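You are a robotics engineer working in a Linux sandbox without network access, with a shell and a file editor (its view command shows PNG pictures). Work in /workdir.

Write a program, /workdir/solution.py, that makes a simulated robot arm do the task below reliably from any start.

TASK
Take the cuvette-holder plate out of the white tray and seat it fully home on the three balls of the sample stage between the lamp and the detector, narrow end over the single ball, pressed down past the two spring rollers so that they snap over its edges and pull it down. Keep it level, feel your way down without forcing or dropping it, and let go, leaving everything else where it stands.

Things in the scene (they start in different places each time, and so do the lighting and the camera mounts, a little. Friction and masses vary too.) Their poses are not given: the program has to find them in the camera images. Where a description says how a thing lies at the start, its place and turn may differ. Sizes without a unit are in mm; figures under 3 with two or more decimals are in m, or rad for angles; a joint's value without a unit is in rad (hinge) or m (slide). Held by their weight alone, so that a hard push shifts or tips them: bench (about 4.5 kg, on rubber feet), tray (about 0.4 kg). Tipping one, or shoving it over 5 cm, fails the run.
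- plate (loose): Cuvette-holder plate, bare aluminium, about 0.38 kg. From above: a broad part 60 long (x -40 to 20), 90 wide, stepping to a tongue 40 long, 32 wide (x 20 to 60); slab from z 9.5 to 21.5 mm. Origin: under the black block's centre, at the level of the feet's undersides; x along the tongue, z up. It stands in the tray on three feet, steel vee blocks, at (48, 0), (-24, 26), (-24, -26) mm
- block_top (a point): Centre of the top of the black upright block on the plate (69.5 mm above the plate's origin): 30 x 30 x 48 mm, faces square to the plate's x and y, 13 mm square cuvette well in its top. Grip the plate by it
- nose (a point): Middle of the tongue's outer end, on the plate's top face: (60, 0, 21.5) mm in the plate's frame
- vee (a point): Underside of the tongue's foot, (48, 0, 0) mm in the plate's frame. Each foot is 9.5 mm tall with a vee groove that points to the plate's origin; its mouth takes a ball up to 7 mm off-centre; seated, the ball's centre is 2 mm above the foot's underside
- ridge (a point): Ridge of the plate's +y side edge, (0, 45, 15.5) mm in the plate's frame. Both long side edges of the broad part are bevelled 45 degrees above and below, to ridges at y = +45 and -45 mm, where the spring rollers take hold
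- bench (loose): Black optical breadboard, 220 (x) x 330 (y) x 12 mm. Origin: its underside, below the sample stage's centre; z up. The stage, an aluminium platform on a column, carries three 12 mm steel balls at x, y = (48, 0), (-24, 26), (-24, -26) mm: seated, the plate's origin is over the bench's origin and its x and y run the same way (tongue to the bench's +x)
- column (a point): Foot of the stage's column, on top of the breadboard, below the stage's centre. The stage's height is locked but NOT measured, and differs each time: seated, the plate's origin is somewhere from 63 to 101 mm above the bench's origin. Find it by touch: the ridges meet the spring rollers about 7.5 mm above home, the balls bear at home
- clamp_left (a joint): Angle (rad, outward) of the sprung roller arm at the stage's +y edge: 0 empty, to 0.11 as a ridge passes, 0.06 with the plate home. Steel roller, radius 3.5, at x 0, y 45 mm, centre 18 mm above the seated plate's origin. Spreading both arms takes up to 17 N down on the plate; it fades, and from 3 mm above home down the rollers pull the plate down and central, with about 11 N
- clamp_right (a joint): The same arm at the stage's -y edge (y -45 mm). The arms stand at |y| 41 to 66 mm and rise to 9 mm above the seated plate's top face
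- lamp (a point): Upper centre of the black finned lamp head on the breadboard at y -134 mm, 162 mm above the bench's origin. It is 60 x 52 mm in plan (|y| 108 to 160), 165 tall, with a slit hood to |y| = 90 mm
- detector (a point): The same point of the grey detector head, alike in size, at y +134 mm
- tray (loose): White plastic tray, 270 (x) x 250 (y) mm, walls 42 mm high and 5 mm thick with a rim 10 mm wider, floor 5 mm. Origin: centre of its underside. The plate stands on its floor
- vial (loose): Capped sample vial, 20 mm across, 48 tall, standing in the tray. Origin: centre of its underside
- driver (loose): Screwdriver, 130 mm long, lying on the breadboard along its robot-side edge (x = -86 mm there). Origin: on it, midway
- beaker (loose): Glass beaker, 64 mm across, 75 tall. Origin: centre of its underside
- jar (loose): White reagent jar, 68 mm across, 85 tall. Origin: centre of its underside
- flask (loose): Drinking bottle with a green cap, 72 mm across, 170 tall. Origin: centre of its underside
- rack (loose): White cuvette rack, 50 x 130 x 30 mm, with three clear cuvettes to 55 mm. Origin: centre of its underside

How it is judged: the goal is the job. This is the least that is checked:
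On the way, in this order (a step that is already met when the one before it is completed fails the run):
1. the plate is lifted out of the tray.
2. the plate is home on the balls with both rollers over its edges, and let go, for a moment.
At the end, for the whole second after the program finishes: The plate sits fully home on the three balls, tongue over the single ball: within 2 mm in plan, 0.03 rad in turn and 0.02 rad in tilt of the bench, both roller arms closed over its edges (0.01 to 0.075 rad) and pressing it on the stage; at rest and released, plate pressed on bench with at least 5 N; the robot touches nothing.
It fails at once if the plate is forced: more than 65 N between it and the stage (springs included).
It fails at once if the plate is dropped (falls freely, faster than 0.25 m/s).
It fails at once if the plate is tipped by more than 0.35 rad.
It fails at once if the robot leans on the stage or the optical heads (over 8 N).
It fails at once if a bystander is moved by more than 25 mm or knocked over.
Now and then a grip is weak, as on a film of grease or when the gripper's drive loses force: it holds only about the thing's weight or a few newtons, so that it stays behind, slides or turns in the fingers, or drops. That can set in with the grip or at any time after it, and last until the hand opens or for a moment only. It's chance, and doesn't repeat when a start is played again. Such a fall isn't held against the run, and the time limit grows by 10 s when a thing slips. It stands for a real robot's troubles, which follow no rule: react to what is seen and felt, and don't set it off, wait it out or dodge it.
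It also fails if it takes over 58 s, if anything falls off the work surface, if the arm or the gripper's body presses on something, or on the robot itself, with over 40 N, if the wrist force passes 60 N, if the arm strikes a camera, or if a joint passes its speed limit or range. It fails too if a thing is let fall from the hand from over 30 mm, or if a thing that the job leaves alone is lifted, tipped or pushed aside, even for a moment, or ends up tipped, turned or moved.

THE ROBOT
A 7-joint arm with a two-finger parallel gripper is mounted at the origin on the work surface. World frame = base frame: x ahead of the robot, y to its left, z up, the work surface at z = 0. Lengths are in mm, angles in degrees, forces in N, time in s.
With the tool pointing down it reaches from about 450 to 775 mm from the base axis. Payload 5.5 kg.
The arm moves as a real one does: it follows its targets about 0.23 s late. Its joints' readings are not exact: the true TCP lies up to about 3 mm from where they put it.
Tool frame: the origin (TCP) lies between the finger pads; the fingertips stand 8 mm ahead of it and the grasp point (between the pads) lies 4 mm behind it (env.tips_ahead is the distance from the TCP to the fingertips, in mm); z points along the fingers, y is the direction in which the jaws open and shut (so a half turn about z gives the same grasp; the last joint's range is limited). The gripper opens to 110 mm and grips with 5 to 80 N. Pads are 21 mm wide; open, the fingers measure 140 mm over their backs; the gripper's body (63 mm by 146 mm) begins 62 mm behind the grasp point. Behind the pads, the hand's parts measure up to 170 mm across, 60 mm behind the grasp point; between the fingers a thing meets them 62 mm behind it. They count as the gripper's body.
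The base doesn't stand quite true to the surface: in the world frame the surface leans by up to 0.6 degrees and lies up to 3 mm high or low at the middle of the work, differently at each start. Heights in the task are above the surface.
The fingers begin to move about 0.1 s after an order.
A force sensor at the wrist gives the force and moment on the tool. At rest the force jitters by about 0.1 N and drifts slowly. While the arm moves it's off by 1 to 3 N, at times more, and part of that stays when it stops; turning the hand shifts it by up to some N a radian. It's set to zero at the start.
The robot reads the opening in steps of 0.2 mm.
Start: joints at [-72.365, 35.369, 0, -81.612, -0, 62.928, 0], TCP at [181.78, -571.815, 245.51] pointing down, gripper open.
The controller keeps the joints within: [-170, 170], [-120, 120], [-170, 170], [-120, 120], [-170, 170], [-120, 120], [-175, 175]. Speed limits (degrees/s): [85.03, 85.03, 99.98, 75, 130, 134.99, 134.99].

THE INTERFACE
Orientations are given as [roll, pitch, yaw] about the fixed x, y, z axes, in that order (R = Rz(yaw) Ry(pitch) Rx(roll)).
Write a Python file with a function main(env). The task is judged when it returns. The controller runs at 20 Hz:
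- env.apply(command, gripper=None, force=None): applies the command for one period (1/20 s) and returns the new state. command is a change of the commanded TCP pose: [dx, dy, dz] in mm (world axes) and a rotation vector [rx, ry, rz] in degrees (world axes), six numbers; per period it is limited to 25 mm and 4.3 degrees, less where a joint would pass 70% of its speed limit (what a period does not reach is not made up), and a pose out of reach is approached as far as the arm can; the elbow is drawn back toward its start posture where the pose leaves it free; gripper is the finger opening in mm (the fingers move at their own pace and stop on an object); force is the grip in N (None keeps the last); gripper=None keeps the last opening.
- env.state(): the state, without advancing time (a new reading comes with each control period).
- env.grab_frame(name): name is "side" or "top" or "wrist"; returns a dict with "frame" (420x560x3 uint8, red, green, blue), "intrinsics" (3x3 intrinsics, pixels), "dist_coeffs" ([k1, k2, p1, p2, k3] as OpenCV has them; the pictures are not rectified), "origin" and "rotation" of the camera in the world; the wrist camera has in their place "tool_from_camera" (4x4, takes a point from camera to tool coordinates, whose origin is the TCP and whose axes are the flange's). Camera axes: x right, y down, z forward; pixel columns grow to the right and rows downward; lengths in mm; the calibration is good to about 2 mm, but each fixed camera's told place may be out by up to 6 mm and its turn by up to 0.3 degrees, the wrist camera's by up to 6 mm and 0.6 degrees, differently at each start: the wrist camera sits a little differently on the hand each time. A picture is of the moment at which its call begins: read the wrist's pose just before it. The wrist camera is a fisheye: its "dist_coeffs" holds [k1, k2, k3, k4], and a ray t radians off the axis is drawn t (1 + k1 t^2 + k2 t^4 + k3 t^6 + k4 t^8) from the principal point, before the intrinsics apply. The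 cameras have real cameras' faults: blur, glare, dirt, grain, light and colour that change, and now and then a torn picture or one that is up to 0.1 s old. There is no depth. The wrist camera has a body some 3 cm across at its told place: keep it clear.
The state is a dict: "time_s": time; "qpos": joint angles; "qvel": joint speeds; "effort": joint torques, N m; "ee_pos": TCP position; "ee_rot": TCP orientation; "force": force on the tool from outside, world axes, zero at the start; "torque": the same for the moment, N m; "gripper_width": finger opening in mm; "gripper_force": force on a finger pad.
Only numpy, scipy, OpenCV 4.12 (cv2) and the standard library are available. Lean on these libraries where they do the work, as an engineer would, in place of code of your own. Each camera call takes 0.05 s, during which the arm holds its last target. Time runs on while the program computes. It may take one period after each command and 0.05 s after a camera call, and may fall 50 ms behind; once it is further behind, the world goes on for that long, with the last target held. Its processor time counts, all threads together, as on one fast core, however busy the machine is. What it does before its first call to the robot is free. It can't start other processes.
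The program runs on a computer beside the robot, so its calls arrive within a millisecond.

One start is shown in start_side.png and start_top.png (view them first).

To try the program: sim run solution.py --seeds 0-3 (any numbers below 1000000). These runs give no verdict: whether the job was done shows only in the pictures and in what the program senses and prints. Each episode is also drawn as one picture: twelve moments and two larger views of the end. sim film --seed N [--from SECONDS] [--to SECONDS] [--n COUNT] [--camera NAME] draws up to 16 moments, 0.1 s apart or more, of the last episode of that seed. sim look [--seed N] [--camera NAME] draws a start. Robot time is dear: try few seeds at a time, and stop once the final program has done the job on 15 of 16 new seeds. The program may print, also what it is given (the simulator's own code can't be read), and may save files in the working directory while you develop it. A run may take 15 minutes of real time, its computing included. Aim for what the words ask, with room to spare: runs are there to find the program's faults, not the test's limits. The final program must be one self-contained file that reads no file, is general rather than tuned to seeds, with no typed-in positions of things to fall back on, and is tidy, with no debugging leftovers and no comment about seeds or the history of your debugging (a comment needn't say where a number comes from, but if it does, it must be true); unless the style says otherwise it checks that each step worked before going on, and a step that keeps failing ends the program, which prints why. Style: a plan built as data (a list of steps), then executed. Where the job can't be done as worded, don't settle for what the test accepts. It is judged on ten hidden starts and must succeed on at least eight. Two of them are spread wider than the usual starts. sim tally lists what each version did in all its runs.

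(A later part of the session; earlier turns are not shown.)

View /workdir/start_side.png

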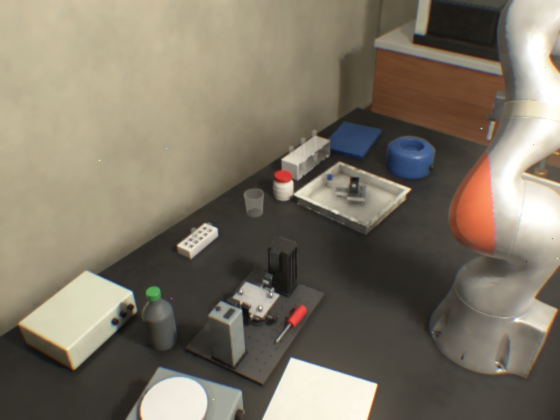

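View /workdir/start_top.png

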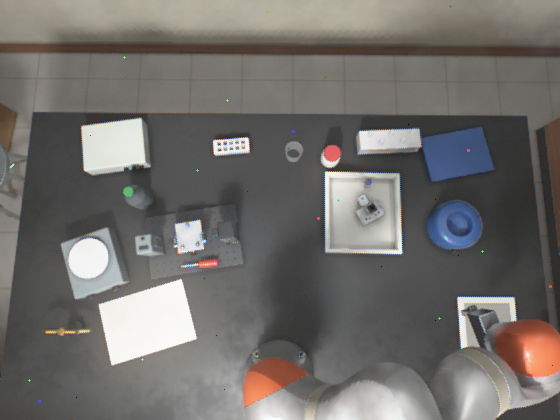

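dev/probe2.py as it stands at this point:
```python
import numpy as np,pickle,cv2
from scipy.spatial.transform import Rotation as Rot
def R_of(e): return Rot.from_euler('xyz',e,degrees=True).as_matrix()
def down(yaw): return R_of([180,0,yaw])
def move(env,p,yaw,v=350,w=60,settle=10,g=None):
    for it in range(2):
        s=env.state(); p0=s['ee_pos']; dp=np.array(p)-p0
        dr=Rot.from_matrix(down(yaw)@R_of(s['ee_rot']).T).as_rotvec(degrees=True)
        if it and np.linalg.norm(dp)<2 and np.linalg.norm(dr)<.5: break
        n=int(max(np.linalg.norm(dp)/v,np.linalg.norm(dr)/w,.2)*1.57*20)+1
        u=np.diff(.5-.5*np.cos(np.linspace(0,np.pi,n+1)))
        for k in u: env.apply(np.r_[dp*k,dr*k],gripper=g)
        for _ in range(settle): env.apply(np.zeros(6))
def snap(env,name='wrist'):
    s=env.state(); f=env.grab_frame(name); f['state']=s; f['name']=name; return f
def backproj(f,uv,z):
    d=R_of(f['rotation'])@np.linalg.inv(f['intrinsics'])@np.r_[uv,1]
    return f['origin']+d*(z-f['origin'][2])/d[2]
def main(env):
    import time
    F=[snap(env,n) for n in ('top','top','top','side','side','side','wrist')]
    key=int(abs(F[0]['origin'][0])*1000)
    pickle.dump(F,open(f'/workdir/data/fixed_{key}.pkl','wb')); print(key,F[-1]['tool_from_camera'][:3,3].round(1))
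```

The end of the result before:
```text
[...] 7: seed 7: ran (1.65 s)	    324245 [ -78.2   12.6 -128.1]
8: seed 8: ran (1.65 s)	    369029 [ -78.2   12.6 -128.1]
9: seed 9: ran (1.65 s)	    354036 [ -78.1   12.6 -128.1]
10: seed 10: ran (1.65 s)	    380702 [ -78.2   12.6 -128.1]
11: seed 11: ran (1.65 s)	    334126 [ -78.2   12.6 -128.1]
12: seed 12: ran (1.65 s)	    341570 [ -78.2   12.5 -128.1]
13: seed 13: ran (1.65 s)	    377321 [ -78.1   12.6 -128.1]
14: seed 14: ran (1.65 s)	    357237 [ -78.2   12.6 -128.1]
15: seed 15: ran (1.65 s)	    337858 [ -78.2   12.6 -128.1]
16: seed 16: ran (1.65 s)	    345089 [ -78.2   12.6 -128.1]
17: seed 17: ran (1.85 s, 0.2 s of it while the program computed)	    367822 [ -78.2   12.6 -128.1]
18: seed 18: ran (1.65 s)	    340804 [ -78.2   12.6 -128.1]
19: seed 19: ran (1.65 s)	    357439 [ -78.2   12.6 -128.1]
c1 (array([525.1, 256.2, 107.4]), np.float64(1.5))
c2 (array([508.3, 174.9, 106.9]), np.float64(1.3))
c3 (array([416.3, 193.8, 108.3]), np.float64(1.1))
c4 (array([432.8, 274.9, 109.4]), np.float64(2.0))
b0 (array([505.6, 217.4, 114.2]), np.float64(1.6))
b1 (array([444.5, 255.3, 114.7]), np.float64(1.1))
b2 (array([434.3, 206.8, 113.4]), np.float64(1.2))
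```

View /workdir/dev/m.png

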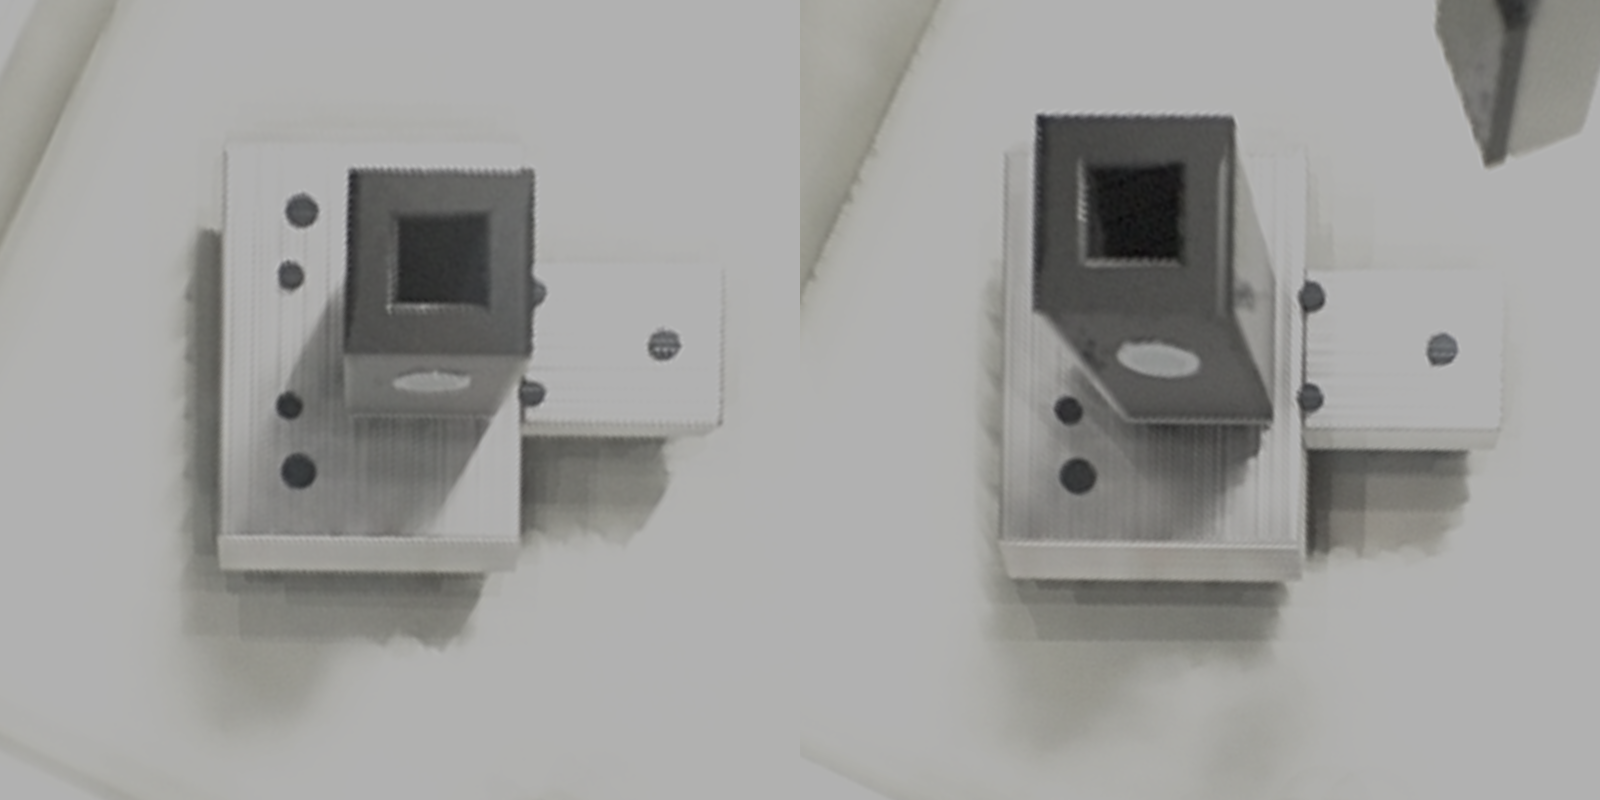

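```bash
cd /workdir; cat > dev/vision.py <<'E'
from dataclasses import dataclass, field
from functools import lru_cache

import cv2
import numpy as np
from scipy import fft
from scipy.ndimage import map_coordinates
from scipy.optimize import least_squares
from scipy.spatial.transform import Rotation

cv2.setNumThreads(1)


# ---------------------------------------------------------------- poses

def pose(xyz=(0, 0, 0), rpy=(0, 0, 0)):
    matrix = np.eye(4)
    matrix[:3, :3] = Rotation.from_euler("xyz", rpy, degrees=True).as_matrix()
    matrix[:3, 3] = xyz
    return matrix


def nudge(six):
    """The pose given by a shift and a rotation vector in degrees."""
    matrix = np.eye(4)
    matrix[:3, :3] = cv2.Rodrigues(np.radians(six[3:6]))[0]
    matrix[:3, 3] = six[:3]
    return matrix


def transform(matrix, points):
    return points @ matrix[:3, :3].T + matrix[:3, 3]


def yaw_of(matrix):
    return np.degrees(np.arctan2(matrix[1, 0], matrix[0, 0]))


def tilt_of(matrix):
    return np.degrees(np.arccos(min(1.0, abs(matrix[2, 2]))))


def wrap(angle):
    return (angle + 180) % 360 - 180


# ---------------------------------------------------------------- what things look like
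# A model is an array of edge samples, one per row: the point (x, y, z) and the
# level direction (x, y, 0) in which the picture gets brighter there.

def rectangle(x0, x1, y0, y1, z, spacing, bright):
    corners = np.array([(x0, y0), (x1, y0), (x1, y1), (x0, y1)], float)
    rows = []
    for a, b in zip(corners, np.roll(corners, -1, axis=0)):
        length = np.linalg.norm(b - a)
        inward = np.array([a[1] - b[1], b[0] - a[0]]) / length
        for t in np.linspace(0, 1, int(length / spacing) + 2)[1:-1]:
            rows.append([*(a + t * (b - a)), z, *(inward if bright else -inward), 0])
    return np.array(rows)


def dark_disc(x, y, z, radius):
    turn = np.linspace(0, 2 * np.pi, 12, endpoint=False)
    return np.array([[x + radius * c, y + radius * s, z, c, s, 0] for c, s in zip(np.cos(turn), np.sin(turn))])


SLAB_TOP, BLOCK_TOP, BLOCK_HALF = 21.5, 69.5, 15.0
SCREW_HEADS = [(48, 0, 3.2), (-24, 26, 3.2), (-24, -26, 3.2), (22, 10, 2.6), (22, -10, 2.6), (-26, 13, 2.6), (-26, -13, 2.6)]
PLATE = np.vstack([dark_disc(x, y, SLAB_TOP, radius) for x, y, radius in SCREW_HEADS]
                  + [rectangle(-15, 15, -15, 15, BLOCK_TOP, 3, bright=False),
                     rectangle(-6.5, 6.5, -6.5, 6.5, BLOCK_TOP, 2, bright=False)])

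PLATFORM_TOP = -4.0
PLATFORM = rectangle(-40, 60, -44, 44, PLATFORM_TOP, 2.5, bright=True)
STAGE = PLATFORM[(np.abs(PLATFORM[:, 0]) > 22)]
DETECTOR = rectangle(-30, 30, 108, 160, 165, 5, bright=True)
TRAY = rectangle(-145, 145, -135, 135, 42, 5, bright=True)


# ---------------------------------------------------------------- pictures

@lru_cache
def fisheye_maps(intrinsics, distortion):
    source = np.reshape(intrinsics, (3, 3))
    pinhole = np.array([[source[0, 0], 0, 380], [0, source[0, 0], 260], [0, 0, 1]])
    maps = cv2.fisheye.initUndistortRectifyMap(source, np.array(distortion), np.eye(3), pinhole, (760, 480), cv2.CV_16SC2)
    return pinhole, maps


class View:
    """A grey, distortion-free picture and the place it was taken from."""

    def __init__(self, shots, hand=None):
        shot = shots[0]
        greys = [cv2.cvtColor(s["frame"], cv2.COLOR_RGB2GRAY) for s in shots]
        grey = np.sort(greys, axis=0)[len(greys) // 2].astype(np.float32)
        self.hand = hand
        if hand is None:
            self.intrinsics = np.array(shot["intrinsics"])
            self.told = pose(shot["origin"], shot["rotation"])
            self.grey = cv2.undistort(grey, self.intrinsics, np.array(shot["dist_coeffs"]))
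        else:
            self.intrinsics, maps = fisheye_maps(tuple(np.ravel(shot["intrinsics"])), tuple(shot["dist_coeffs"]))
            self.told = hand @ shot["tool_from_camera"]
            self.grey = cv2.remap(grey, *maps, cv2.INTER_LINEAR, borderMode=cv2.BORDER_REPLICATE)
        self.grey = cv2.GaussianBlur(self.grey, (0, 0), 0.8)

    def camera(self, mount):
        return self.told if self.hand is None else self.told @ mount

    def matrix(self, mount):
        return self.intrinsics @ np.linalg.inv(self.camera(mount))[:3]


def project(matrix, points):
    rays = points @ matrix[:, :3].T + matrix[:, 3]
    return rays[:, :2] / rays[:, 2:]


def scan(views, mount, model, centre, reach, step, yaws, heights, fixed=None):
    """Try the model level at every place, yaw and height; return the best pose and its score (1 is perfect).

    `fixed` is a further part of the model whose height is known.
    """
    margin = np.hypot(*(model if fixed is None else np.vstack([model, fixed]))[:, :2].T).max()
    shape = [fft.next_fast_len(int(2 * (r + margin) / step) + 2) for r in np.broadcast_to(reach, 2)]
    corner = np.asarray(centre[:2]) - step * np.array(shape) / 2

    def edge_field(z):
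        plane = np.array([[0, step, corner[0]], [step, 0, corner[1]], [0, 0, z], [0, 0, 1]])
        total = np.zeros(shape, np.complex64)
        for view in views:
            flat = cv2.warpPerspective(view.grey, view.matrix(mount) @ plane, tuple(shape[::-1]),
                                       flags=cv2.INTER_LINEAR | cv2.WARP_INVERSE_MAP, borderMode=cv2.BORDER_REPLICATE)
            flat = cv2.GaussianBlur(flat, (0, 0), 0.8)
            slope = (cv2.Sobel(flat, cv2.CV_32F, 0, 1) + 1j * cv2.Sobel(flat, cv2.CV_32F, 1, 0)) / 8
            total += slope / (np.abs(slope) + 4)
        return fft.fft2(total / len(views))

    layers = [(model[model[:, 2] == z], [edge_field(z + h) for h in heights]) for z in np.unique(model[:, 2])]
    if fixed is not None:
        layers.append((fixed, [edge_field(fixed[0, 2])] * len(heights)))
    count = sum(len(samples) for samples, _ in layers)
    low = np.array(shape) // 2 - (np.broadcast_to(reach, 2) / step).astype(int)
    window = tuple(slice(l, n - l) for l, n in zip(low, shape))
    best = (-np.inf, None)
    for yaw in yaws:
        turn = np.exp(1j * np.radians(yaw))
        spectra = np.zeros((len(heights), *shape), np.complex64)
        for samples, fields in layers:
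            cells = (samples[:, 0] + 1j * samples[:, 1]) * turn / step
            template = np.zeros(shape, np.complex64)
            np.add.at(template, (np.rint(cells.real).astype(int), np.rint(cells.imag).astype(int)),
                      (samples[:, 3] + 1j * samples[:, 4]) * turn)
            spectra += np.array(fields) * fft.fft2(template).conj()
        scores = fft.ifft2(spectra).real[(slice(None), *window)] / count
        k, i, j = np.unravel_index(scores.argmax(), scores.shape)
        if scores[k, i, j] > best[0]:
            best = scores[k, i, j], pose([*(corner + step * (low + (i, j))), heights[k]], [0, 0, yaw])
    return best[1], float(best[0])
E
cat > dev/t_coarse.py <<'E'
import sys,time,pickle; sys.path.insert(0,'dev')
from vision import *
ims=[]
for l in open('data/keys.txt'):
    key=[t for t in l.split() if t.isdigit() and len(t)==6][0]
    F=pickle.load(open(f'data/fixed_{key}.pkl','rb'))
    V=[View(F[:3]),View(F[3:6])];out=l.split()[0]
    for vs in (V,V[:1],V[1:]):
        t=time.process_time()
        T,s=scan(vs,None,TRAY,(575,0),(225,500),6,np.arange(-45,46,5),[0])
        B,sb=scan(vs,None,PLATFORM[::2],(575,0),(225,500),5,np.arange(-42,43,6),[68,82,96],DETECTOR)
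        out+=f' | {T[:2,3].round()} {yaw_of(T):4.0f} {s:.2f} {B[:3,3].round()} {yaw_of(B):4.0f} {sb:.2f}'
        if vs is V:
            out+=f' t={time.process_time()-t:.2f}'
            row=[]
            for v,f in zip(V,(F[0],F[3])):
                im=f['frame'][...,::-1].copy()
                for P in (transform(T,TRAY[:,:3]),transform(B,PLATFORM[::2,:3])):
                    for p in project(v.matrix(None),P): im[int(np.clip(p[1]+.5,0,419)),int(np.clip(p[0]+.5,0,559))]=(0,0,255)
                row.append(im[130:350,110:440])
            ims.append(np.hstack(row))
    print(out)
ims.append(ims[0]*0)
cv2.imwrite('dev/m.png',np.vstack([np.hstack(ims[r*3:r*3+3]) for r in range(7)]))
E
python3 dev/t_coarse.py
```

View /workdir/dev/m.png

```text
0: | [ 491. -210.]    5 0.86 [460. 225.  82.]  -12 0.68 t=0.15 | [ 503. -216.]    5 0.92 [465. 230.  82.]  -12 0.79 | [ 485. -204.]    5 0.92 [450. 230.  96.]  -12 0.76
1: | [533. 174.]   -5 0.86 [ 490. -195.   96.]    6 0.58 t=0.14 | [533. 174.]    0 0.87 [ 500. -190.   96.]   12 0.79 | [533. 174.]   -5 0.85 [ 730. -160.   82.]   30 0.49
2: | [ 629. -132.]  -10 0.85 [440. 245.  82.]   -6 0.79 t=0.11 | [ 629. -138.]  -10 0.91 [440. 240.  96.]   -6 0.82 | [ 629. -132.]  -10 0.80 [440. 245.  82.]   -6 0.77
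3: | [557. 174.]  -10 0.86 [ 455. -215.   96.]    0 0.59 t=0.13 | [563. 174.]  -10 0.90 [ 455. -215.   96.]    0 0.79 | [557. 174.]  -10 0.83 [615. 180.  82.]  -12 0.58
4: | [ 509. -240.]   -5 0.85 [480. 315.  82.]   -6 0.75 t=0.16 | [ 509. -240.]  -10 0.89 [475. 320.  96.]  -12 0.82 | [ 503. -240.]   -5 0.83 [475. 315.  82.]   -6 0.76
5: | [467. 174.]  -10 0.88 [ 485. -205.   68.]    0 0.68 t=0.07 | [473. 174.]  -10 0.91 [ 475. -205.   96.]   -6 0.83 | [467. 180.]  -10 0.88 [ 475. -190.   82.]   -6 0.65
6: | [ 629. -108.]   -5 0.83 [460. 265.  68.]    0 0.70 t=0.08 | [ 629. -108.]   -5 0.91 [455. 260.  82.]    0 0.82 | [ 629. -108.]   -5 0.75 [450. 265.  82.]   -6 0.61
7: | [557. 276.]    5 0.88 [ 505. -185.   68.]   -6 0.57 t=0.09 | [557. 276.]    5 0.90 [ 510. -190.   68.]   -6 0.80 | [557. 276.]    5 0.86 [ 495. -175.   68.]  -12 0.58
8: | [ 443. -246.]   -5 0.87 [555. 175.  96.]    6 0.70 t=0.11 | [ 443. -246.]   -5 0.90 [555. 175.  96.]    6 0.78 | [ 443. -252.]   -5 0.86 [550. 175.  96.]    6 0.65
9: | [605. 108.]   10 0.75 [ 430. -305.   82.]    6 0.55 t=0.15 | [617.  96.]   10 0.91 [ 435. -300.   96.]    6 0.85 | [599. 114.]   10 0.90 [700. 215.  96.]   18 0.53
10: | [ 431. -222.]   10 0.86 [560. 170.  68.]   -6 0.66 t=0.16 | [ 431. -228.]   10 0.90 [565. 165.  82.]   -6 0.84 | [ 425. -216.]   10 0.88 [560. 175.  68.]   -6 0.63
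11: | [479. -90.]  -10 0.80 [510. 300.  68.]   -6 0.60 t=0.10 | [473. -90.]  -10 0.82 [500. 295.  96.]  -12 0.59 | [485. -84.]  -10 0.86 [505. 310.  82.]  -12 0.79
12: | [563. 330.]  -10 0.88 [ 530. -160.   96.]   -6 0.65 t=0.10 | [563. 330.]  -10 0.92 [ 525. -160.   96.]   -6 0.83 | [563. 330.]  -10 0.85 [ 735. -145.   68.]   30 0.53
13: | [455. 246.]  -10 0.79 [ 550. -170.   68.]    0 0.62 t=0.10 | [461. 252.]  -10 0.89 [ 550. -170.   96.]   -6 0.83 | [443. 246.]  -10 0.90 [ 680. -170.   68.]   24 0.53
14: | [611. 246.]    5 0.90 [ 555. -155.   68.]    6 0.62 t=0.13 | [611. 246.]    5 0.92 [ 560. -150.   82.]   12 0.82 | [617. 240.]    5 0.88 [ 735. -145.   68.]   30 0.53
15: | [ 479. -324.]   -5 0.87 [505. 335.  68.]   -6 0.75 t=0.11 | [ 479. -330.]   -5 0.90 [505. 335.  68.]  -12 0.81 | [ 473. -318.]   -5 0.88 [505. 335.  68.]   -6 0.75
16: | [563. 228.]   10 0.81 [ 420. -110.   96.]    0 0.64 t=0.12 | [563. 228.]   10 0.89 [ 420. -110.   96.]    0 0.81 | [569. 228.]   10 0.85 [ 430. -110.   96.]    0 0.54
17: | [ 377. -252.]    5 0.79 [495. 220.  82.]    0 0.74 t=0.10 | [ 371. -246.]    5 0.89 [495. 225.  68.]    0 0.83 | [ 383. -258.]    5 0.86 [505. 215.  68.]    0 0.73
18: | [479. 270.]    0 0.84 [ 480. -260.   68.]   -6 0.60 t=0.12 | [479. 264.]    0 0.88 [ 480. -260.   82.]   -6 0.85 | [473. 270.]    0 0.86 [ 485. -250.   68.]    0 0.54
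19: | [509. 240.]    0 0.90 [ 555. -200.   96.]   -6 0.69 t=0.10 | [515. 240.]    0 0.91 [ 565. -210.   68.]   -6 0.82 | [509. 240.]    0 0.90 [ 555. -200.   96.]   -6 0.65
```

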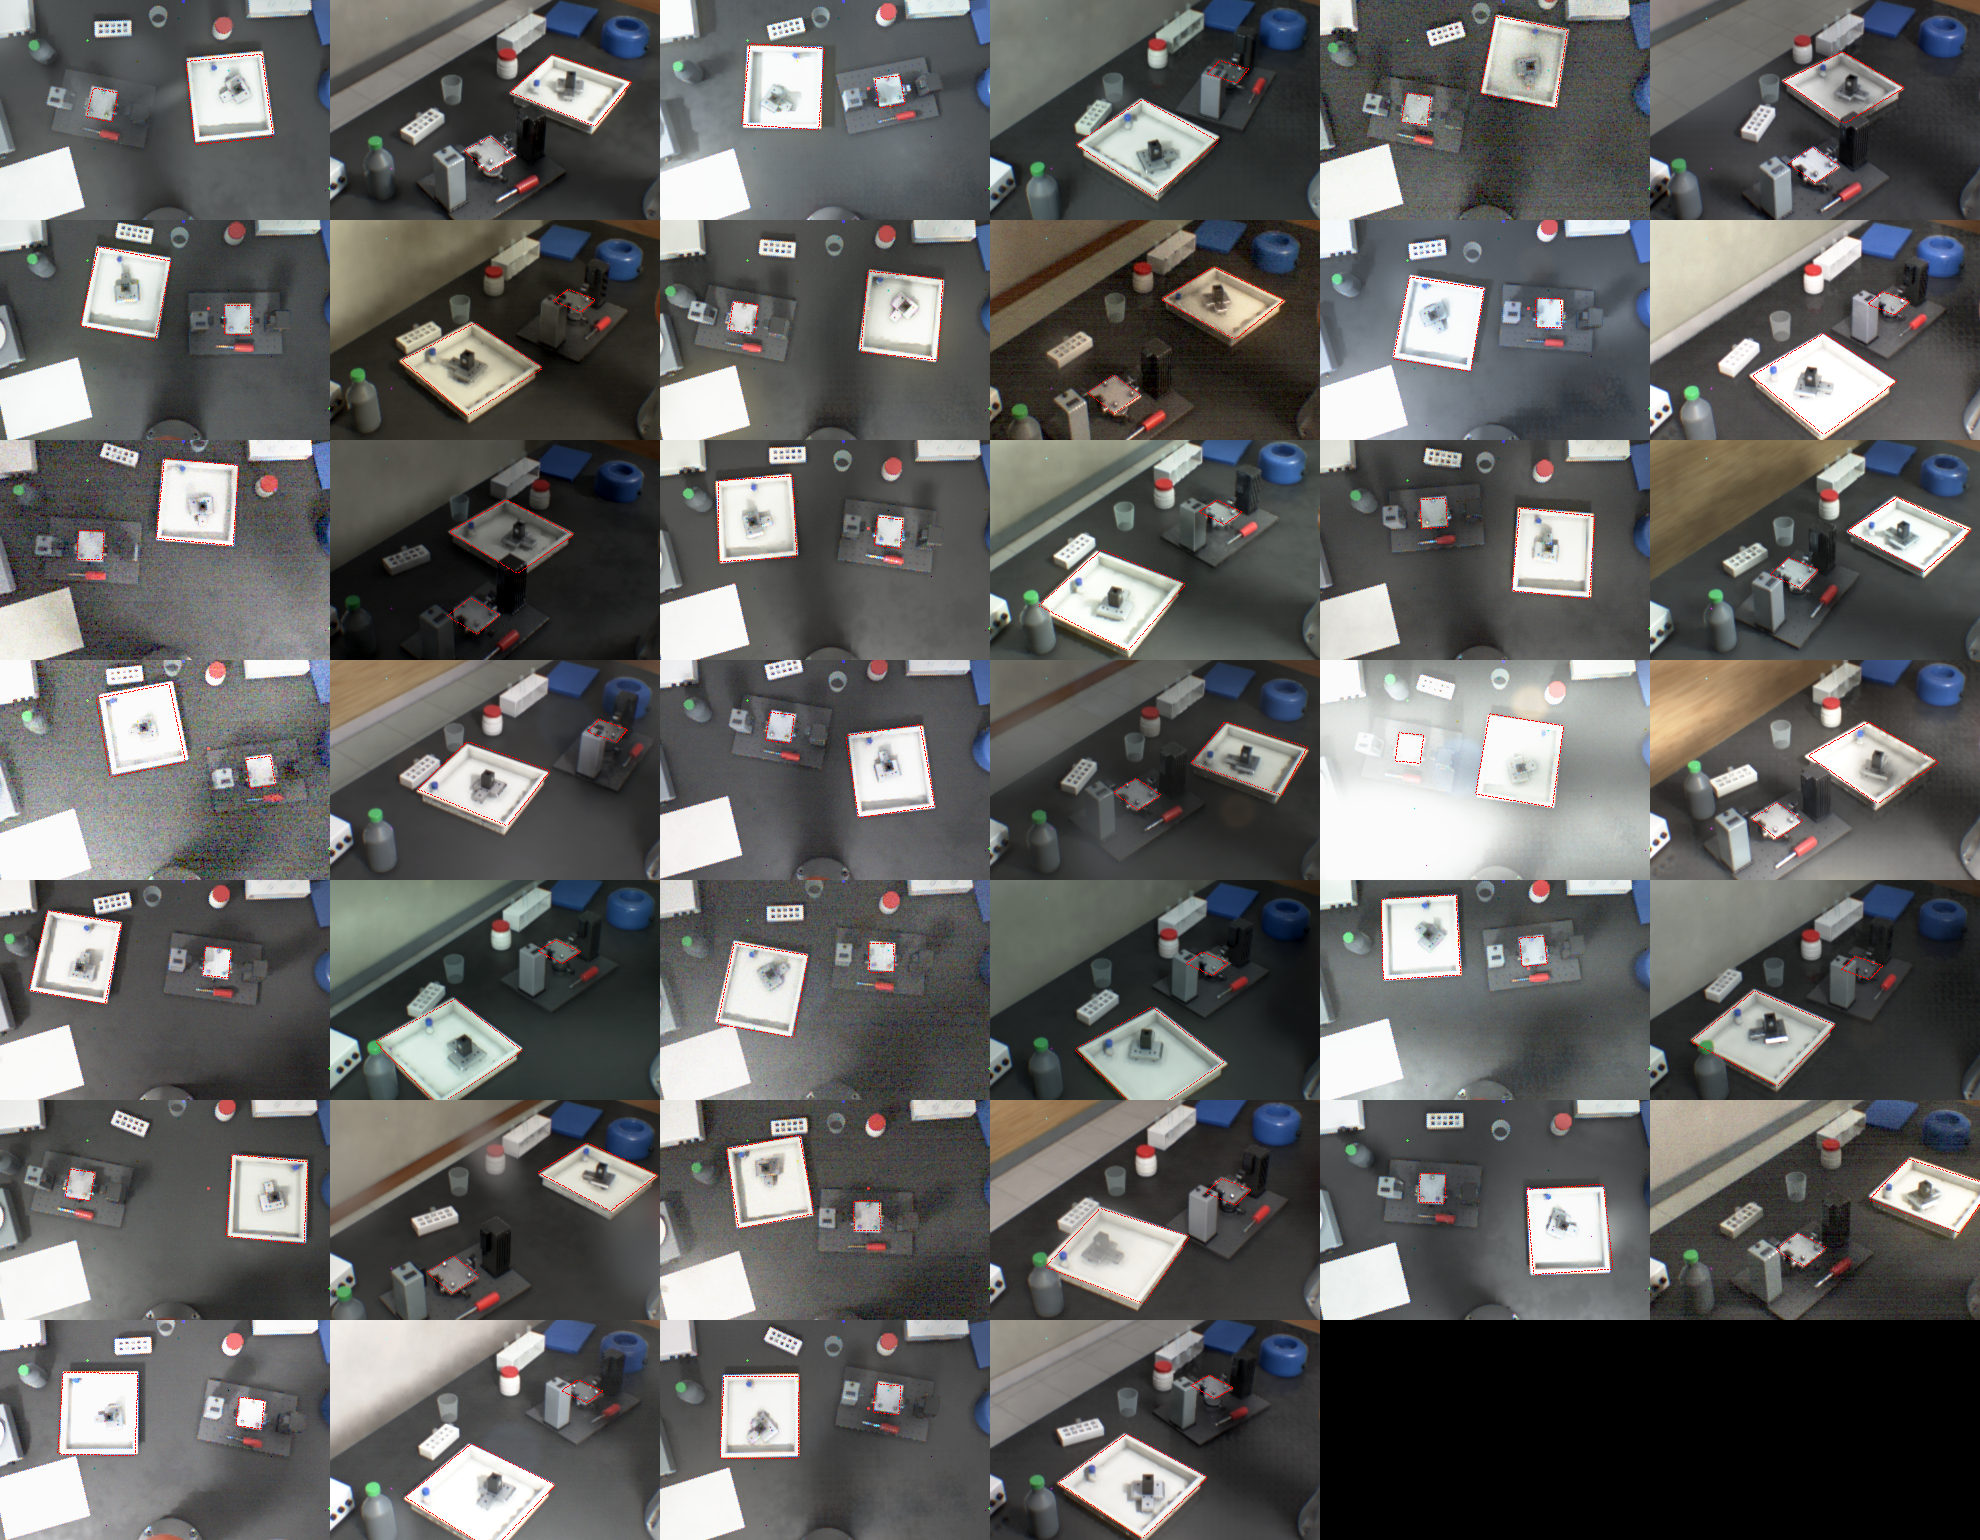

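```bash
cd /workdir; cat > solution.py <<'E'
"""Move the cuvette-holder plate from the tray onto the sample stage and press it home.

The fixed cameras find the tray and the stage roughly. The wrist camera measures the
stage and the plate from several sides, which also calibrates its own mount. The last
millimetres are done by touch. PLAN, at the bottom, lists the steps.

Lengths are in mm, angles in degrees, forces in N and times in s.
"""
from collections import Counter
from dataclasses import dataclass, field
from functools import lru_cache
from typing import Callable

import cv2
import numpy as np
from scipy import fft
from scipy.ndimage import map_coordinates
from scipy.optimize import least_squares
from scipy.spatial.transform import Rotation

cv2.setNumThreads(1)

PERIOD = 0.05
UP = np.array([0.0, 0.0, 1.0])

# The parts
SLAB_TOP, BLOCK_TOP, BLOCK_WIDTH = 21.5, 69.5, 30.0
TRAY_FLOOR = 5.0
ROLLER_CONTACT = 7.5            # height above home at which the ridges meet the rollers

# How they are handled
GRIP_HEIGHT = 33.0              # TCP above the plate's origin: the fingertips stay just clear of the slab
GRIP_FORCE = 70.0
APPROACH_OPENING, RELEASE_OPENING = 60.0, 44.0
TRAVEL_HEIGHT = 225.0           # TCP height at which a held plate clears the lamp, the detector and the bottle
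HOVER = 28.0                    # height above home at which the plate is still clear of the roller arms


class StepFailed(Exception):
    """A step's check did not pass."""


# ---------------------------------------------------------------- poses

def pose(xyz=(0, 0, 0), rpy=(0, 0, 0)):
    matrix = np.eye(4)
    matrix[:3, :3] = Rotation.from_euler("xyz", rpy, degrees=True).as_matrix()
    matrix[:3, 3] = xyz
    return matrix


def nudge(six):
    """The pose given by a shift and a rotation vector."""
    matrix = np.eye(4)
    matrix[:3, :3] = cv2.Rodrigues(np.radians(six[3:6]))[0]
    matrix[:3, 3] = six[:3]
    return matrix


def transform(matrix, points):
    return points @ matrix[:3, :3].T + matrix[:3, 3]


def yaw_of(matrix):
    return np.degrees(np.arctan2(matrix[1, 0], matrix[0, 0]))


def bearing_of(point):
    return np.degrees(np.arctan2(point[1], point[0]))


def tilt_of(matrix):
    return np.degrees(np.arccos(min(1.0, abs(matrix[2, 2]))))


def wrap(angle):
    return (angle + 180) % 360 - 180


def at_height(matrix, z):
    moved = matrix.copy()
    moved[2, 3] = z
    return moved


def raised(matrix, dz):
    return at_height(matrix, matrix[2, 3] + dz)


# ---------------------------------------------------------------- what things look like
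# A model has one row per sample of an edge: the point (3 columns), the direction in which
# the picture gets brighter there (3), and the side on which a wall drops away from the
# edge (+1 the bright side, -1 the dark side, 0 none).

def rectangle(x0, x1, y0, y1, z, spacing, bright, solid=True):
    corners = np.array([(x0, y0), (x1, y0), (x1, y1), (x0, y1)], float)
    sign = 1 if bright else -1
    rows = []
    for a, b in zip(corners, np.roll(corners, -1, axis=0)):
        length = np.linalg.norm(b - a)
        inward = np.array([a[1] - b[1], b[0] - a[0]]) / length
        for t in np.linspace(0, 1, int(length / spacing) + 2)[1:-1]:
            rows.append([*(a + t * (b - a)), z, *(sign * inward), 0, -sign * solid])
    return np.array(rows)


def dark_disc(x, y, z, radius):
    turn = np.linspace(0, 2 * np.pi, 12, endpoint=False)
    return np.array([[x + radius * c, y + radius * s, z, c, s, 0, 0] for c, s in zip(np.cos(turn), np.sin(turn))])


# The screw heads (x, y, radius) and the platform's outline were measured in wrist camera pictures.
SCREW_HEADS = [(48, 0, 3.2), (-24, 26, 3.2), (-24, -26, 3.2),
               (22, 10, 2.6), (22, -10, 2.6), (-26, 13, 2.6), (-26, -13, 2.6)]
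PLATE = np.vstack([dark_disc(x, y, SLAB_TOP, radius) for x, y, radius in SCREW_HEADS]
                  + [rectangle(-15, 15, -15, 15, BLOCK_TOP, 3, bright=False),
                     rectangle(-6.5, 6.5, -6.5, 6.5, BLOCK_TOP, 2, bright=False, solid=False)])
BLOCK_BOX = np.array([(-16, -16, SLAB_TOP), (16, 16, BLOCK_TOP - 1)])
PLATFORM = rectangle(-40, 60, -44, 44, -4, 2.5, bright=True)      # in the seated plate's frame
PLATFORM_CLEAR_OF_ARMS = PLATFORM[(np.abs(PLATFORM[:, 0]) > 24) | (PLATFORM[:, 3] != 0)]
DETECTOR = rectangle(-30, 30, 108, 160, 165, 5, bright=True)
TRAY = rectangle(-145, 145, -135, 135, 42, 5, bright=True)


# ---------------------------------------------------------------- pictures

@lru_cache
def fisheye_maps(intrinsics, distortion):
    source = np.reshape(intrinsics, (3, 3))
    pinhole = np.array([[source[0, 0], 0, 380], [0, source[0, 0], 260], [0, 0, 1]])
    maps = cv2.fisheye.initUndistortRectifyMap(source, np.array(distortion), np.eye(3), pinhole, (760, 480),
                                               cv2.CV_16SC2)
    return pinhole, maps


def crosses_box(eye, points, box):
    """Which of the sight lines from the eye to the points pass through an axis-aligned box."""
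    ends = (box[:, None] - eye) / (points - eye + 1e-9)
    enter, leave = ends.min(axis=0).max(axis=1), ends.max(axis=0).min(axis=1)
    return (enter < leave) & (enter < 1) & (leave > 0)


def project(matrix, points):
    rays = transform(matrix, points)
    return rays[:, :2] / rays[:, 2:]


class View:
    """A grey, distortion-free picture (the median of a burst) and the place it was taken from."""

    def __init__(self, shots, hand=None, opening=None):
        shot = shots[0]
        greys = [cv2.cvtColor(s["frame"], cv2.COLOR_RGB2GRAY) for s in shots]
        grey = np.sort(greys, axis=0)[len(greys) // 2].astype(np.float32)
        self.hand, self.opening = hand, opening
        if hand is None:
            self.intrinsics = np.array(shot["intrinsics"])
            self.told = pose(shot["origin"], shot["rotation"])
            grey = cv2.undistort(grey, self.intrinsics, np.array(shot["dist_coeffs"]))
        else:
            self.intrinsics, maps = fisheye_maps(tuple(np.ravel(shot["intrinsics"])), tuple(shot["dist_coeffs"]))
            self.told = hand @ shot["tool_from_camera"]
            grey = cv2.remap(grey, *maps, cv2.INTER_LINEAR, borderMode=cv2.BORDER_REPLICATE)
        self.grey = cv2.GaussianBlur(grey, (0, 0), 0.8)

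    def camera(self, mount):
        return self.told if self.hand is None else self.told @ mount

    def matrix(self, mount):
        return self.intrinsics @ np.linalg.inv(self.camera(mount))[:3]

    def behind_hand(self, mount, points):
        """Which world points the fingers or the gripper's body hide."""
        to_tool = np.linalg.inv(self.hand)
        eye, points = (to_tool @ self.camera(mount))[:3, 3], transform(to_tool, points)
        finger = np.array([(-12, self.opening / 2 - 1, -70), (12, self.opening / 2 + 17, 9)])
        body = np.array([(-34, -90, -80), (34, 90, -66)])
        return np.any([crosses_box(eye, points, box) for box in (finger, finger * (1, -1, 1), body)], axis=0)


def scan(views, mount, model, centre, reach, step, yaws, heights, fixed=None):
    """Try a level model at every place, yaw and height. Returns the best pose and its score (1 is perfect).

    `fixed` is a further part of the model that does not move with the height.
    """
    reach = np.broadcast_to(reach, 2)
    margin = np.hypot(*(model if fixed is None else np.vstack([model, fixed]))[:, :2].T).max()
    shape = [fft.next_fast_len(int(2 * (r + margin) / step) + 2) for r in reach]
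    corner = np.asarray(centre[:2]) - step * np.array(shape) / 2

    def edge_spectrum(z):
        plane = np.array([[0, step, corner[0]], [step, 0, corner[1]], [0, 0, z], [0, 0, 1]])
        total = np.zeros(shape, np.complex64)
        for view in views:
            flat = cv2.warpPerspective(view.grey, view.matrix(mount) @ plane, tuple(shape[::-1]),
                                       flags=cv2.INTER_LINEAR | cv2.WARP_INVERSE_MAP, borderMode=cv2.BORDER_REPLICATE)
            flat = cv2.GaussianBlur(flat, (0, 0), 0.8)
            slope = (cv2.Sobel(flat, cv2.CV_32F, 0, 1) + 1j * cv2.Sobel(flat, cv2.CV_32F, 1, 0)) / 8
            total += slope / (np.abs(slope) + 4)
        return fft.fft2(total / len(views))

    layers = [(model[model[:, 2] == z], np.array([edge_spectrum(z + h) for h in heights]))
              for z in np.unique(model[:, 2])]
    if fixed is not None:
        layers.append((fixed, edge_spectrum(fixed[0, 2])))
    count = sum(len(samples) for samples, _ in layers)
    low = np.array(shape) // 2 - (reach / step).astype(int)
    best_score, best_pose = -np.inf, None
    for yaw in yaws:
        turn = np.exp(1j * np.radians(yaw))
        spectra = np.zeros((len(heights), *shape), np.complex64)
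        for samples, edges in layers:
            cells = np.rint((samples[:, 0] + 1j * samples[:, 1]) * turn / step)
            template = np.zeros(shape, np.complex64)
            np.add.at(template, (cells.real.astype(int), cells.imag.astype(int)),
                      (samples[:, 3] + 1j * samples[:, 4]) * turn)
            spectra += edges * fft.fft2(template).conj()
        scores = fft.ifft2(spectra).real[:, low[0]:-low[0], low[1]:-low[1]] / count
        k, i, j = np.unravel_index(scores.argmax(), scores.shape)
        if scores[k, i, j] > best_score:
            best_score = scores[k, i, j]
            best_pose = pose([*(corner + step * (low + (i, j))), heights[k]], [0, 0, yaw])
    return best_pose, float(best_score)


@dataclass
class Thing:
    """A thing's pose, estimated from wrist views in which it stood still (or sat still in the hand)."""
    model: np.ndarray
    guess: np.ndarray
    doubt: tuple                # of the guess: x, y, z, roll, pitch, yaw in the thing's own frame
    views: list
    in_hand: bool = False
    occluder: np.ndarray = None
    change: np.ndarray = field(default_factory=lambda: np.zeros(7))     # from the guess, then edge bloom in pixels
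    support: float = 0.0        # share of the visible edge samples that the worst view confirms

    @property
    def pose(self):
        return self.guess @ nudge(self.change)

    def placed(self, view, change):
        own = self.guess @ nudge(change)
        return view.hand @ own if self.in_hand else own

    def match_edges(self, view, mount, span):
        """Search across each visible edge sample. Returns points, pixels found, normals and the number tried."""
        placed = self.placed(view, self.change)
        eye = (np.linalg.inv(placed) @ view.camera(mount))[:3, 3]
        points, brighter, wall = self.model[:, :3], self.model[:, 3:6], self.model[:, 6]
        sight = (eye - points) / np.linalg.norm(eye - points, axis=1, keepdims=True)
        matrix = view.matrix(mount) @ placed
        pixels = project(matrix, points)
        seen = (wall * np.sum(sight * brighter, axis=1) < 0.12) & ~view.behind_hand(mount, transform(placed, points))
        seen &= np.all((pixels > 25) & (pixels < np.array(view.grey.shape[::-1]) - 25), axis=1)
        if self.occluder is not None:
            seen &= ~crosses_box(eye, points, self.occluder)
        points, brighter, pixels = points[seen], brighter[seen], pixels[seen]
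        along = project(matrix, points + np.cross(UP, brighter)) - pixels
        normals = along[:, ::-1] * (-1, 1) / np.linalg.norm(along, axis=1, keepdims=True)
        offsets = np.arange(-span - 1, span + 1.1, 0.5)
        lines = pixels[:, None] + offsets[:, None] * normals[:, None]
        profile = map_coordinates(view.grey, [lines[..., 1], lines[..., 0]], order=1, mode="nearest")
        slope, offsets = profile[:, 2:] - profile[:, :-2], offsets[1:-1]
        peak = 1 + np.argmax((slope * np.exp(-0.5 * (offsets / span) ** 2))[:, 1:-1], axis=1)
        before, top, after = (slope[np.arange(len(peak)), peak + k] for k in (-1, 0, 1))
        good = top > 2.0
        shift = offsets[peak] + np.clip(0.25 * (after - before) / np.maximum(2 * top - before - after, 1e-3), -0.5, 0.5)
        return points[good], (pixels + shift[:, None] * normals)[good], normals[good], len(points)


class Mount:
    """The estimate of how the wrist camera sits away from its told place."""
    DOUBT = np.array([3.0, 3.0, 3.0, 0.3, 0.3, 0.3])

    def __init__(self):
        self.change = np.zeros(6)

    @property
    def pose(self):
        return nudge(self.change)


def fit(things, mount, calibrate=False, spans=(6, 3, 2)):
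    """Refine the things' poses, and the camera mount if asked, so that their edges lie on those in the pictures."""
    doubts = np.concatenate([(*thing.doubt, 0.5) for thing in things] + [Mount.DOUBT] * calibrate)
    for span in spans:
        matches = [(k, view, *thing.match_edges(view, mount.pose, span))
                   for k, thing in enumerate(things) for view in thing.views]

        def misses(values):
            camera = nudge(values[-6:]) if calibrate else mount.pose
            result = []
            for k, view, points, found, normals, _ in matches:
                change = values[7 * k:7 * k + 7]
                pixels = project(view.matrix(camera) @ things[k].placed(view, change), points)
                result.append(np.sum((pixels - found) * normals, axis=1) + change[6])
            return result

        def residuals(values):
            miss, scale = np.concatenate(misses(values)), span / 3
            return np.concatenate([np.sign(miss) * scale * np.sqrt(np.log1p((miss / scale) ** 2)), values / doubts])

        start = np.concatenate([thing.change for thing in things] + [mount.change] * calibrate)
        values = least_squares(residuals, start, x_scale=doubts, ftol=1e-3, max_nfev=8).x
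        for k, thing in enumerate(things):
            thing.change = values[7 * k:7 * k + 7]
        if calibrate:
            mount.change = values[-6:]
    shares = [(match[0], np.sum(np.abs(miss) < 1.2) / max(match[-1], 20)) for match, miss in zip(matches, misses(values))]
    for k, thing in enumerate(things):
        thing.support = min(share for owner, share in shares if owner == k)


# ---------------------------------------------------------------- the arm

class Arm:
    """Smooth moves of the downward-pointing hand, and its senses."""
    SPEEDS = np.array([45, 260, 280, 30, 30, 76])       # per second, of the coordinates below
    WRIST_RANGE = 155

    def __init__(self, env):
        self.env = env
        self.state = env.state()
        self.target = self.hand

    @property
    def hand(self):
        return pose(self.state["ee_pos"], self.state["ee_rot"])

    @property
    def force(self):
        return np.array(self.state["force"])

    @staticmethod
    def coordinates(hand):
        """Bearing, radius, height, roll, pitch and the hand's twist against the arm, which the last joint makes."""
        roll, pitch, yaw = Rotation.from_matrix(hand[:3, :3]).as_euler("xyz", degrees=True)
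        x, y, z = hand[:3, 3]
        bearing = bearing_of((x, y))
        return np.array([bearing, np.hypot(x, y), z, wrap(roll - 180), pitch, wrap(yaw - 180 - bearing)])

    @staticmethod
    def from_coordinates(values):
        bearing, radius, z, roll, pitch, twist = values
        return pose([radius * np.cos(np.radians(bearing)), radius * np.sin(np.radians(bearing)), z],
                    [roll + 180, pitch, twist + 180 + bearing])

    @classmethod
    def can_twist_to(cls, hand):
        return abs(cls.coordinates(hand)[5]) <= cls.WRIST_RANGE

    @classmethod
    def within_reach(cls, hand):
        """The nearest pose, along the radius, at which the elbow is neither folded up nor stretched out."""
        values = cls.coordinates(hand)
        wrist_over_shoulder = values[2] - 85
        values[1] = np.clip(values[1], *np.sqrt(np.array([425, 770]) ** 2 - wrist_over_shoulder ** 2))
        return cls.from_coordinates(values)

    def command(self, target, **gripper):
        turn = Rotation.from_matrix(target[:3, :3] @ self.target[:3, :3].T).as_rotvec(degrees=True)
        self.state = self.env.apply(np.concatenate([target[:3, 3] - self.target[:3, 3], turn]), **gripper)
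        self.target = target

    def wait(self, seconds, **gripper):
        for _ in range(round(seconds / PERIOD)):
            self.command(self.target, **gripper)

    def glide(self, goal, pace=1.0, watch=None):
        """Sweep around the base to the goal, calling `watch` every period."""
        start, end = self.coordinates(self.target), self.coordinates(goal)
        spans = np.abs(end - start)
        spans[5] = max(spans[5], abs(end[5] + end[0] - start[5] - start[0]))
        cruise = max(1, int(np.ceil(np.max(spans / (pace * self.SPEEDS)) / PERIOD)))
        speed = np.convolve(np.ones(cruise), np.hanning(11))[1:-1]
        for share in np.cumsum(speed) / speed.sum():
            self.command(self.from_coordinates(start + share * (end - start)))
            if watch:
                watch()

    def settle(self):
        previous = self.hand
        for _ in range(20):
            self.wait(PERIOD)
            step = np.linalg.inv(previous) @ self.hand
            if np.linalg.norm(step[:3, 3]) < 0.2 and abs(yaw_of(step)) < 0.05 and np.abs(self.state["qvel"]).max() < 1.5:
                return
            previous = self.hand

    def move(self, goal, pace=1.0, watch=None):
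        """Glide to the goal, come to rest and make up whatever the controller's limits held back."""
        for _ in range(3):
            self.glide(goal, pace, watch)
            self.settle()
            miss = np.linalg.inv(goal) @ self.hand
            if np.linalg.norm(miss[:3, 3]) < 1.5 and abs(yaw_of(miss)) < 0.5:
                return
            self.wait(0.2)
            self.target = self.hand
        raise StepFailed(f"the arm cannot reach {goal[:3, 3].round()}")

    def set_fingers(self, opening):
        """Open or close the fingers and wait until they stop."""
        self.wait(0.2, gripper=opening, force=GRIP_FORCE)
        for _ in range(30):
            before = self.state["gripper_width"]
            self.wait(0.1)
            if abs(self.state["gripper_width"] - before) < 0.3:
                return

    def mean_force(self, periods=4):
        readings = []
        for _ in range(periods):
            self.wait(PERIOD)
            readings.append(self.force)
        return np.mean(readings, axis=0)

    def look(self, camera="wrist", burst=3):
        self.state = self.env.state()
        shots = [self.env.grab_frame(camera) for _ in range(burst)]
        return View(shots, self.hand, self.state["gripper_width"]) if camera == "wrist" else View(shots)


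# ---------------------------------------------------------------- the steps

def viewpoint(point, z, yaw, back):
    """A hand pose whose camera looks at the point, the TCP standing `back` mm short of it."""
    return Arm.within_reach(pose([*point[:2], z], [180, 0, yaw + 180]) @ pose([back, 0, 0]))


def grip_on_plate(turn):
    """The hand's pose in the plate's frame. With no turn the camera is over the tongue."""
    return pose([0, 0, GRIP_HEIGHT], [180, 0, 180 + turn])


class Job:
    """What is known about the scene, and the steps that act on it."""

    def __init__(self, env):
        self.arm = Arm(env)
        self.mount = Mount()
        self.camera_sets = [("top",), ("top", "side"), ("side",)]
        self.rough_stage = self.search_point = None
        self.stage = self.plate = self.held = self.grip = None
        self.empty_force = None

    def survey(self):
        """Find the tray and the stage roughly; each new attempt relies on other cameras."""
        cameras = self.camera_sets.pop(0)
        views = [self.arm.look(name) for name in cameras]
        centre, reach = (560, 0), (240, 520)        # the part of the table that the arm can work on
        tray, tray_score = scan(views, None, TRAY, centre, reach, 6, np.arange(-45, 46, 5), [0])
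        self.rough_stage, stage_score = scan(views, None, PLATFORM[::2], centre, reach, 5, np.arange(-42, 43, 6),
                                             [68, 82, 96], DETECTOR)
        print("survey", tray[:2, 3], tray_score, self.rough_stage[:3, 3], stage_score)  #DBG
        if tray_score < 0.6 or stage_score < 0.45:
            raise StepFailed(f"the tray and the stage are not both clear in the {' and '.join(cameras)} view")
        self.search_point = tray[:3, 3]

    def measure_stage(self):
        arm, rough = self.arm, self.rough_stage
        arm.wait(PERIOD, gripper=APPROACH_OPENING)
        arm.move(viewpoint(rough[:3, 3], 270, yaw_of(rough), 40))
        view = arm.look()
        found, score = scan([view], self.mount.pose, PLATFORM_CLEAR_OF_ARMS, rough[:3, 3], 40, 1.5,
                            yaw_of(rough) + np.arange(-14, 15, 2), np.arange(56, 109, 6.5))
        print("stage scan", found[:3, 3], yaw_of(found), score)  #DBG
        if score < 0.45:
            raise StepFailed("the stage is not where the fixed cameras put it")
        self.stage = Thing(PLATFORM_CLEAR_OF_ARMS, found, (10, 10, 10, 0.4, 0.4, 5), [view])
        fit([self.stage], self.mount)
        for turn in (35, -35):
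            arm.move(viewpoint(self.stage.pose[:3, 3], 200, yaw_of(self.stage.pose) + turn, 35))
            self.stage.views.append(arm.look())
            fit([self.stage], self.mount, calibrate=True, spans=(8, 4, 2))
            print("stage", self.stage.pose[:3, 3], self.stage.change, self.stage.support, self.mount.change)  #DBG
        if self.stage.support < 0.5:
            raise StepFailed("the views of the stage do not agree")

    def find_plate(self):
        arm = self.arm
        arm.glide(at_height(arm.target, TRAVEL_HEIGHT))
        arm.move(viewpoint(self.search_point, TRAVEL_HEIGHT, bearing_of(self.search_point), 10))
        view = arm.look()
        found, score = scan([view], self.mount.pose, PLATE, self.search_point, 110, 1.5, np.arange(0, 360, 4), [TRAY_FLOOR])
        print("plate scan", found[:3, 3], yaw_of(found), score)  #DBG
        if score < 0.3:
            raise StepFailed("the plate is not in sight")
        self.plate = Thing(PLATE, found, (10, 10, 4, 0.5, 0.5, 5), [view], occluder=BLOCK_BOX)
        fit([self.plate], self.mount, spans=(4, 2))
        print("plate", self.plate.pose[:3, 3], self.plate.change, self.plate.support)  #DBG
        self.grip = next(grip for grip in map(grip_on_plate, (0, 90, -90))
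                         if Arm.can_twist_to(self.plate.pose @ grip) and Arm.can_twist_to(self.stage.pose @ grip))
        arm.move(raised(self.plate.pose @ self.grip, 75))
        self.plate.views.append(arm.look())
        fit([self.stage, self.plate], self.mount, calibrate=True)
        print("plate", self.plate.pose[:3, 3], self.plate.change, self.plate.support, "stage", self.stage.pose[:3, 3], self.stage.support, self.mount.change)  #DBG
        if self.plate.support < 0.5:
            raise StepFailed("the views of the plate do not agree")

    def grip_plate(self):
        arm = self.arm
        goal = self.plate.pose @ self.grip
        arm.glide(raised(goal, 50))
        arm.move(goal, pace=0.25)
        self.empty_force = arm.mean_force()
        arm.set_fingers(0)
        print("grip", arm.state["gripper_width"], arm.state["gripper_force"], arm.force - self.empty_force)  #DBG
        if abs(arm.state["gripper_width"] - BLOCK_WIDTH) > 2:
            raise StepFailed("the fingers did not close on the block")

    def measure_held(self):
        self.held = Thing(PLATE, np.linalg.inv(self.grip), (2, 2, 3, 1, 1, 1), [self.arm.look()], True, BLOCK_BOX)
        fit([self.held], self.mount)
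        print("held", self.held.change, self.held.support)  #DBG

    def lift_plate(self):
        arm = self.arm
        arm.move(raised(arm.target, 15), pace=0.3)
        print("weight", arm.mean_force() - self.empty_force)  #DBG
        self.measure_held()

    def carry_plate(self):
        arm = self.arm
        home = self.stage.pose @ np.linalg.inv(self.held.pose)
        arm.glide(at_height(arm.target, TRAVEL_HEIGHT))
        arm.glide(at_height(home, TRAVEL_HEIGHT))
        arm.move(raised(home, HOVER + 10))
        self.measure_held()

    def press_home(self):
        arm = self.arm
        home = self.stage.pose @ np.linalg.inv(self.held.pose)
        arm.move(raised(home, HOVER - 10), pace=0.1)
        tare = arm.mean_force()
        print("home", home[:3, 3], arm.state["time_s"], tare)  #DBG
        peak, snapped = 0, False
        while arm.target[2, 3] > home[2, 3] - 6:
            force = arm.force - tare
            peak = max(peak, force[2])
            snapped |= peak > 6 and force[2] < 0
            if force[2] > (10 if snapped else 28):
                break
            arm.command(raised(arm.target, -2 * PERIOD))
        arm.wait(0.6)

    def let_go(self):
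        arm = self.arm
        arm.set_fingers(RELEASE_OPENING)
        arm.move(raised(arm.target, 70), pace=0.5)

    def check_seat(self):
        seated = Thing(PLATE, self.stage.pose, (3, 3, 5, 3, 3, 3), [self.arm.look()], occluder=BLOCK_BOX)
        fit([seated], self.mount)
        print("seated", seated.change, seated.support)  #DBG


def main(env):
    np.set_printoptions(precision=2, suppress=True, linewidth=200)  #DBG
    job = Job(env)
    env.job = job if hasattr(env, "log") else None  #DBG
    for step in (Job.survey, Job.measure_stage, Job.find_plate, Job.grip_plate, Job.lift_plate, Job.carry_plate, Job.press_home, Job.let_go, Job.check_seat):
        print(f"[{env.state()['time_s']:.1f}] {step.__name__}")
        step(job)
E
cat > dev/harness.py <<'E'


_main = main
class _Env:
    def __init__(s, env): s.e=env; s.log=[]; s.frames=[]; s.tips_ahead=env.tips_ahead; s.cmd=np.zeros(3)
    def state(s): return s.e.state()
    def apply(s,c,**k):
        st=s.e.apply(c,**k); s.cmd=s.cmd+c[:3]; s.log.append((s.cmd,st)); return st
    def grab_frame(s,n):
        st=s.e.state(); f=s.e.grab_frame(n); s.frames.append((n,st,f)); return f
def main(env):
    import pickle, traceback
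    e=_Env(env)
    try: _main(e)
    except Exception: print(traceback.format_exc())
    finally:
        key=int(abs(e.frames[0][2]['origin'][0])*1000); print('key',key)
        j=e.job
        th={n:dict(pose=t.pose,change=t.change) for n in ('stage','plate','held') if (t:=getattr(j,n)) is not None}
        pickle.dump(dict(log=e.log,frames=e.frames,things=th,mount=j.mount.change),open(f'/workdir/data/run_{key}.pkl','wb'))
E
cat > dev/go.sh <<'E'
cd /workdir; cat solution.py dev/harness.py $2 > dev/logged.py; sim run dev/logged.py --seeds $1
E
bash dev/go.sh 0
```

```text
seed 0: ran (39.73 s, 1.18 s of it while the program computed)
  peaks (forces smoothed over 0.04 s; joint_speed as a share of its limit): {'wrist_N': 16.65, 'joint_speed': 0.54}
  printed:
    [0.0] survey
    survey [ 503. -216.] 0.9186740517616272 [465.  227.5  96. ] 0.8032021522521973
    [0.5] measure_stage
    stage scan [456.  227.5 101.5] -12.0 0.878149151802063
    stage [462.06 227.45  98.63] [ 5.94  1.21 -2.87  0.49  0.22  0.43 -0.07] 1.0 [-2.33 -4.33 -1.67  0.26  0.25  0.08]
    stage [460.66 226.84 100.11] [ 4.7   0.32 -1.39  0.44  0.24  0.38  0.2 ] 1.0 [-4.36 -1.76 -0.69  0.51  0.75  0.26]
    [8.9] find_plate
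    plate scan [ 519.5 -241.5    5. ] 119.99999999999999 0.7383944392204285
    plate [ 519.68 -240.85    6.1 ] [ 0.47 -0.49  1.1  -0.1   0.1  -0.78 -0.27] 0.9069767441860465
    plate [ 520.35 -240.66    5.73] [ 0.3  -1.15  0.73 -0.79  0.23 -0.96 -0.07] 0.8899082568807339 stage [460.79 226.85  99.16] 1.0 [-3.95 -1.96 -0.46  0.52  0.64  0.27]
    [15.4] grip_plate
    grip 29.791999999999998 69.95937332510948 [0.18 0.12 0.22]
    [18.6] lift_plate
    weight [ 0.11  0.35 -4.6 ]
    held [-0.6   0.02  0.39  0.03  0.04 -0.06  0.56] 0.9722222222222222
    [19.9] carry_plate
    held [-0.52  0.25  0.82  0.1   0.01 -0.04 -0.19] 0.9722222222222222
    [25.6] press_home
    home [461.35 226.29 131.34] 27.2 [-1.28 -0.45 -4.48]
    [36.3] let_go
    [38.0] check_seat
    seated [-0.74 -0.03 -0.16  0.    0.12 -0.08 -0.08] 0.8365384615384616
    key 350989
seed 0 drawn, picture: /workdir/pics/film_23_0.png
1 run
```

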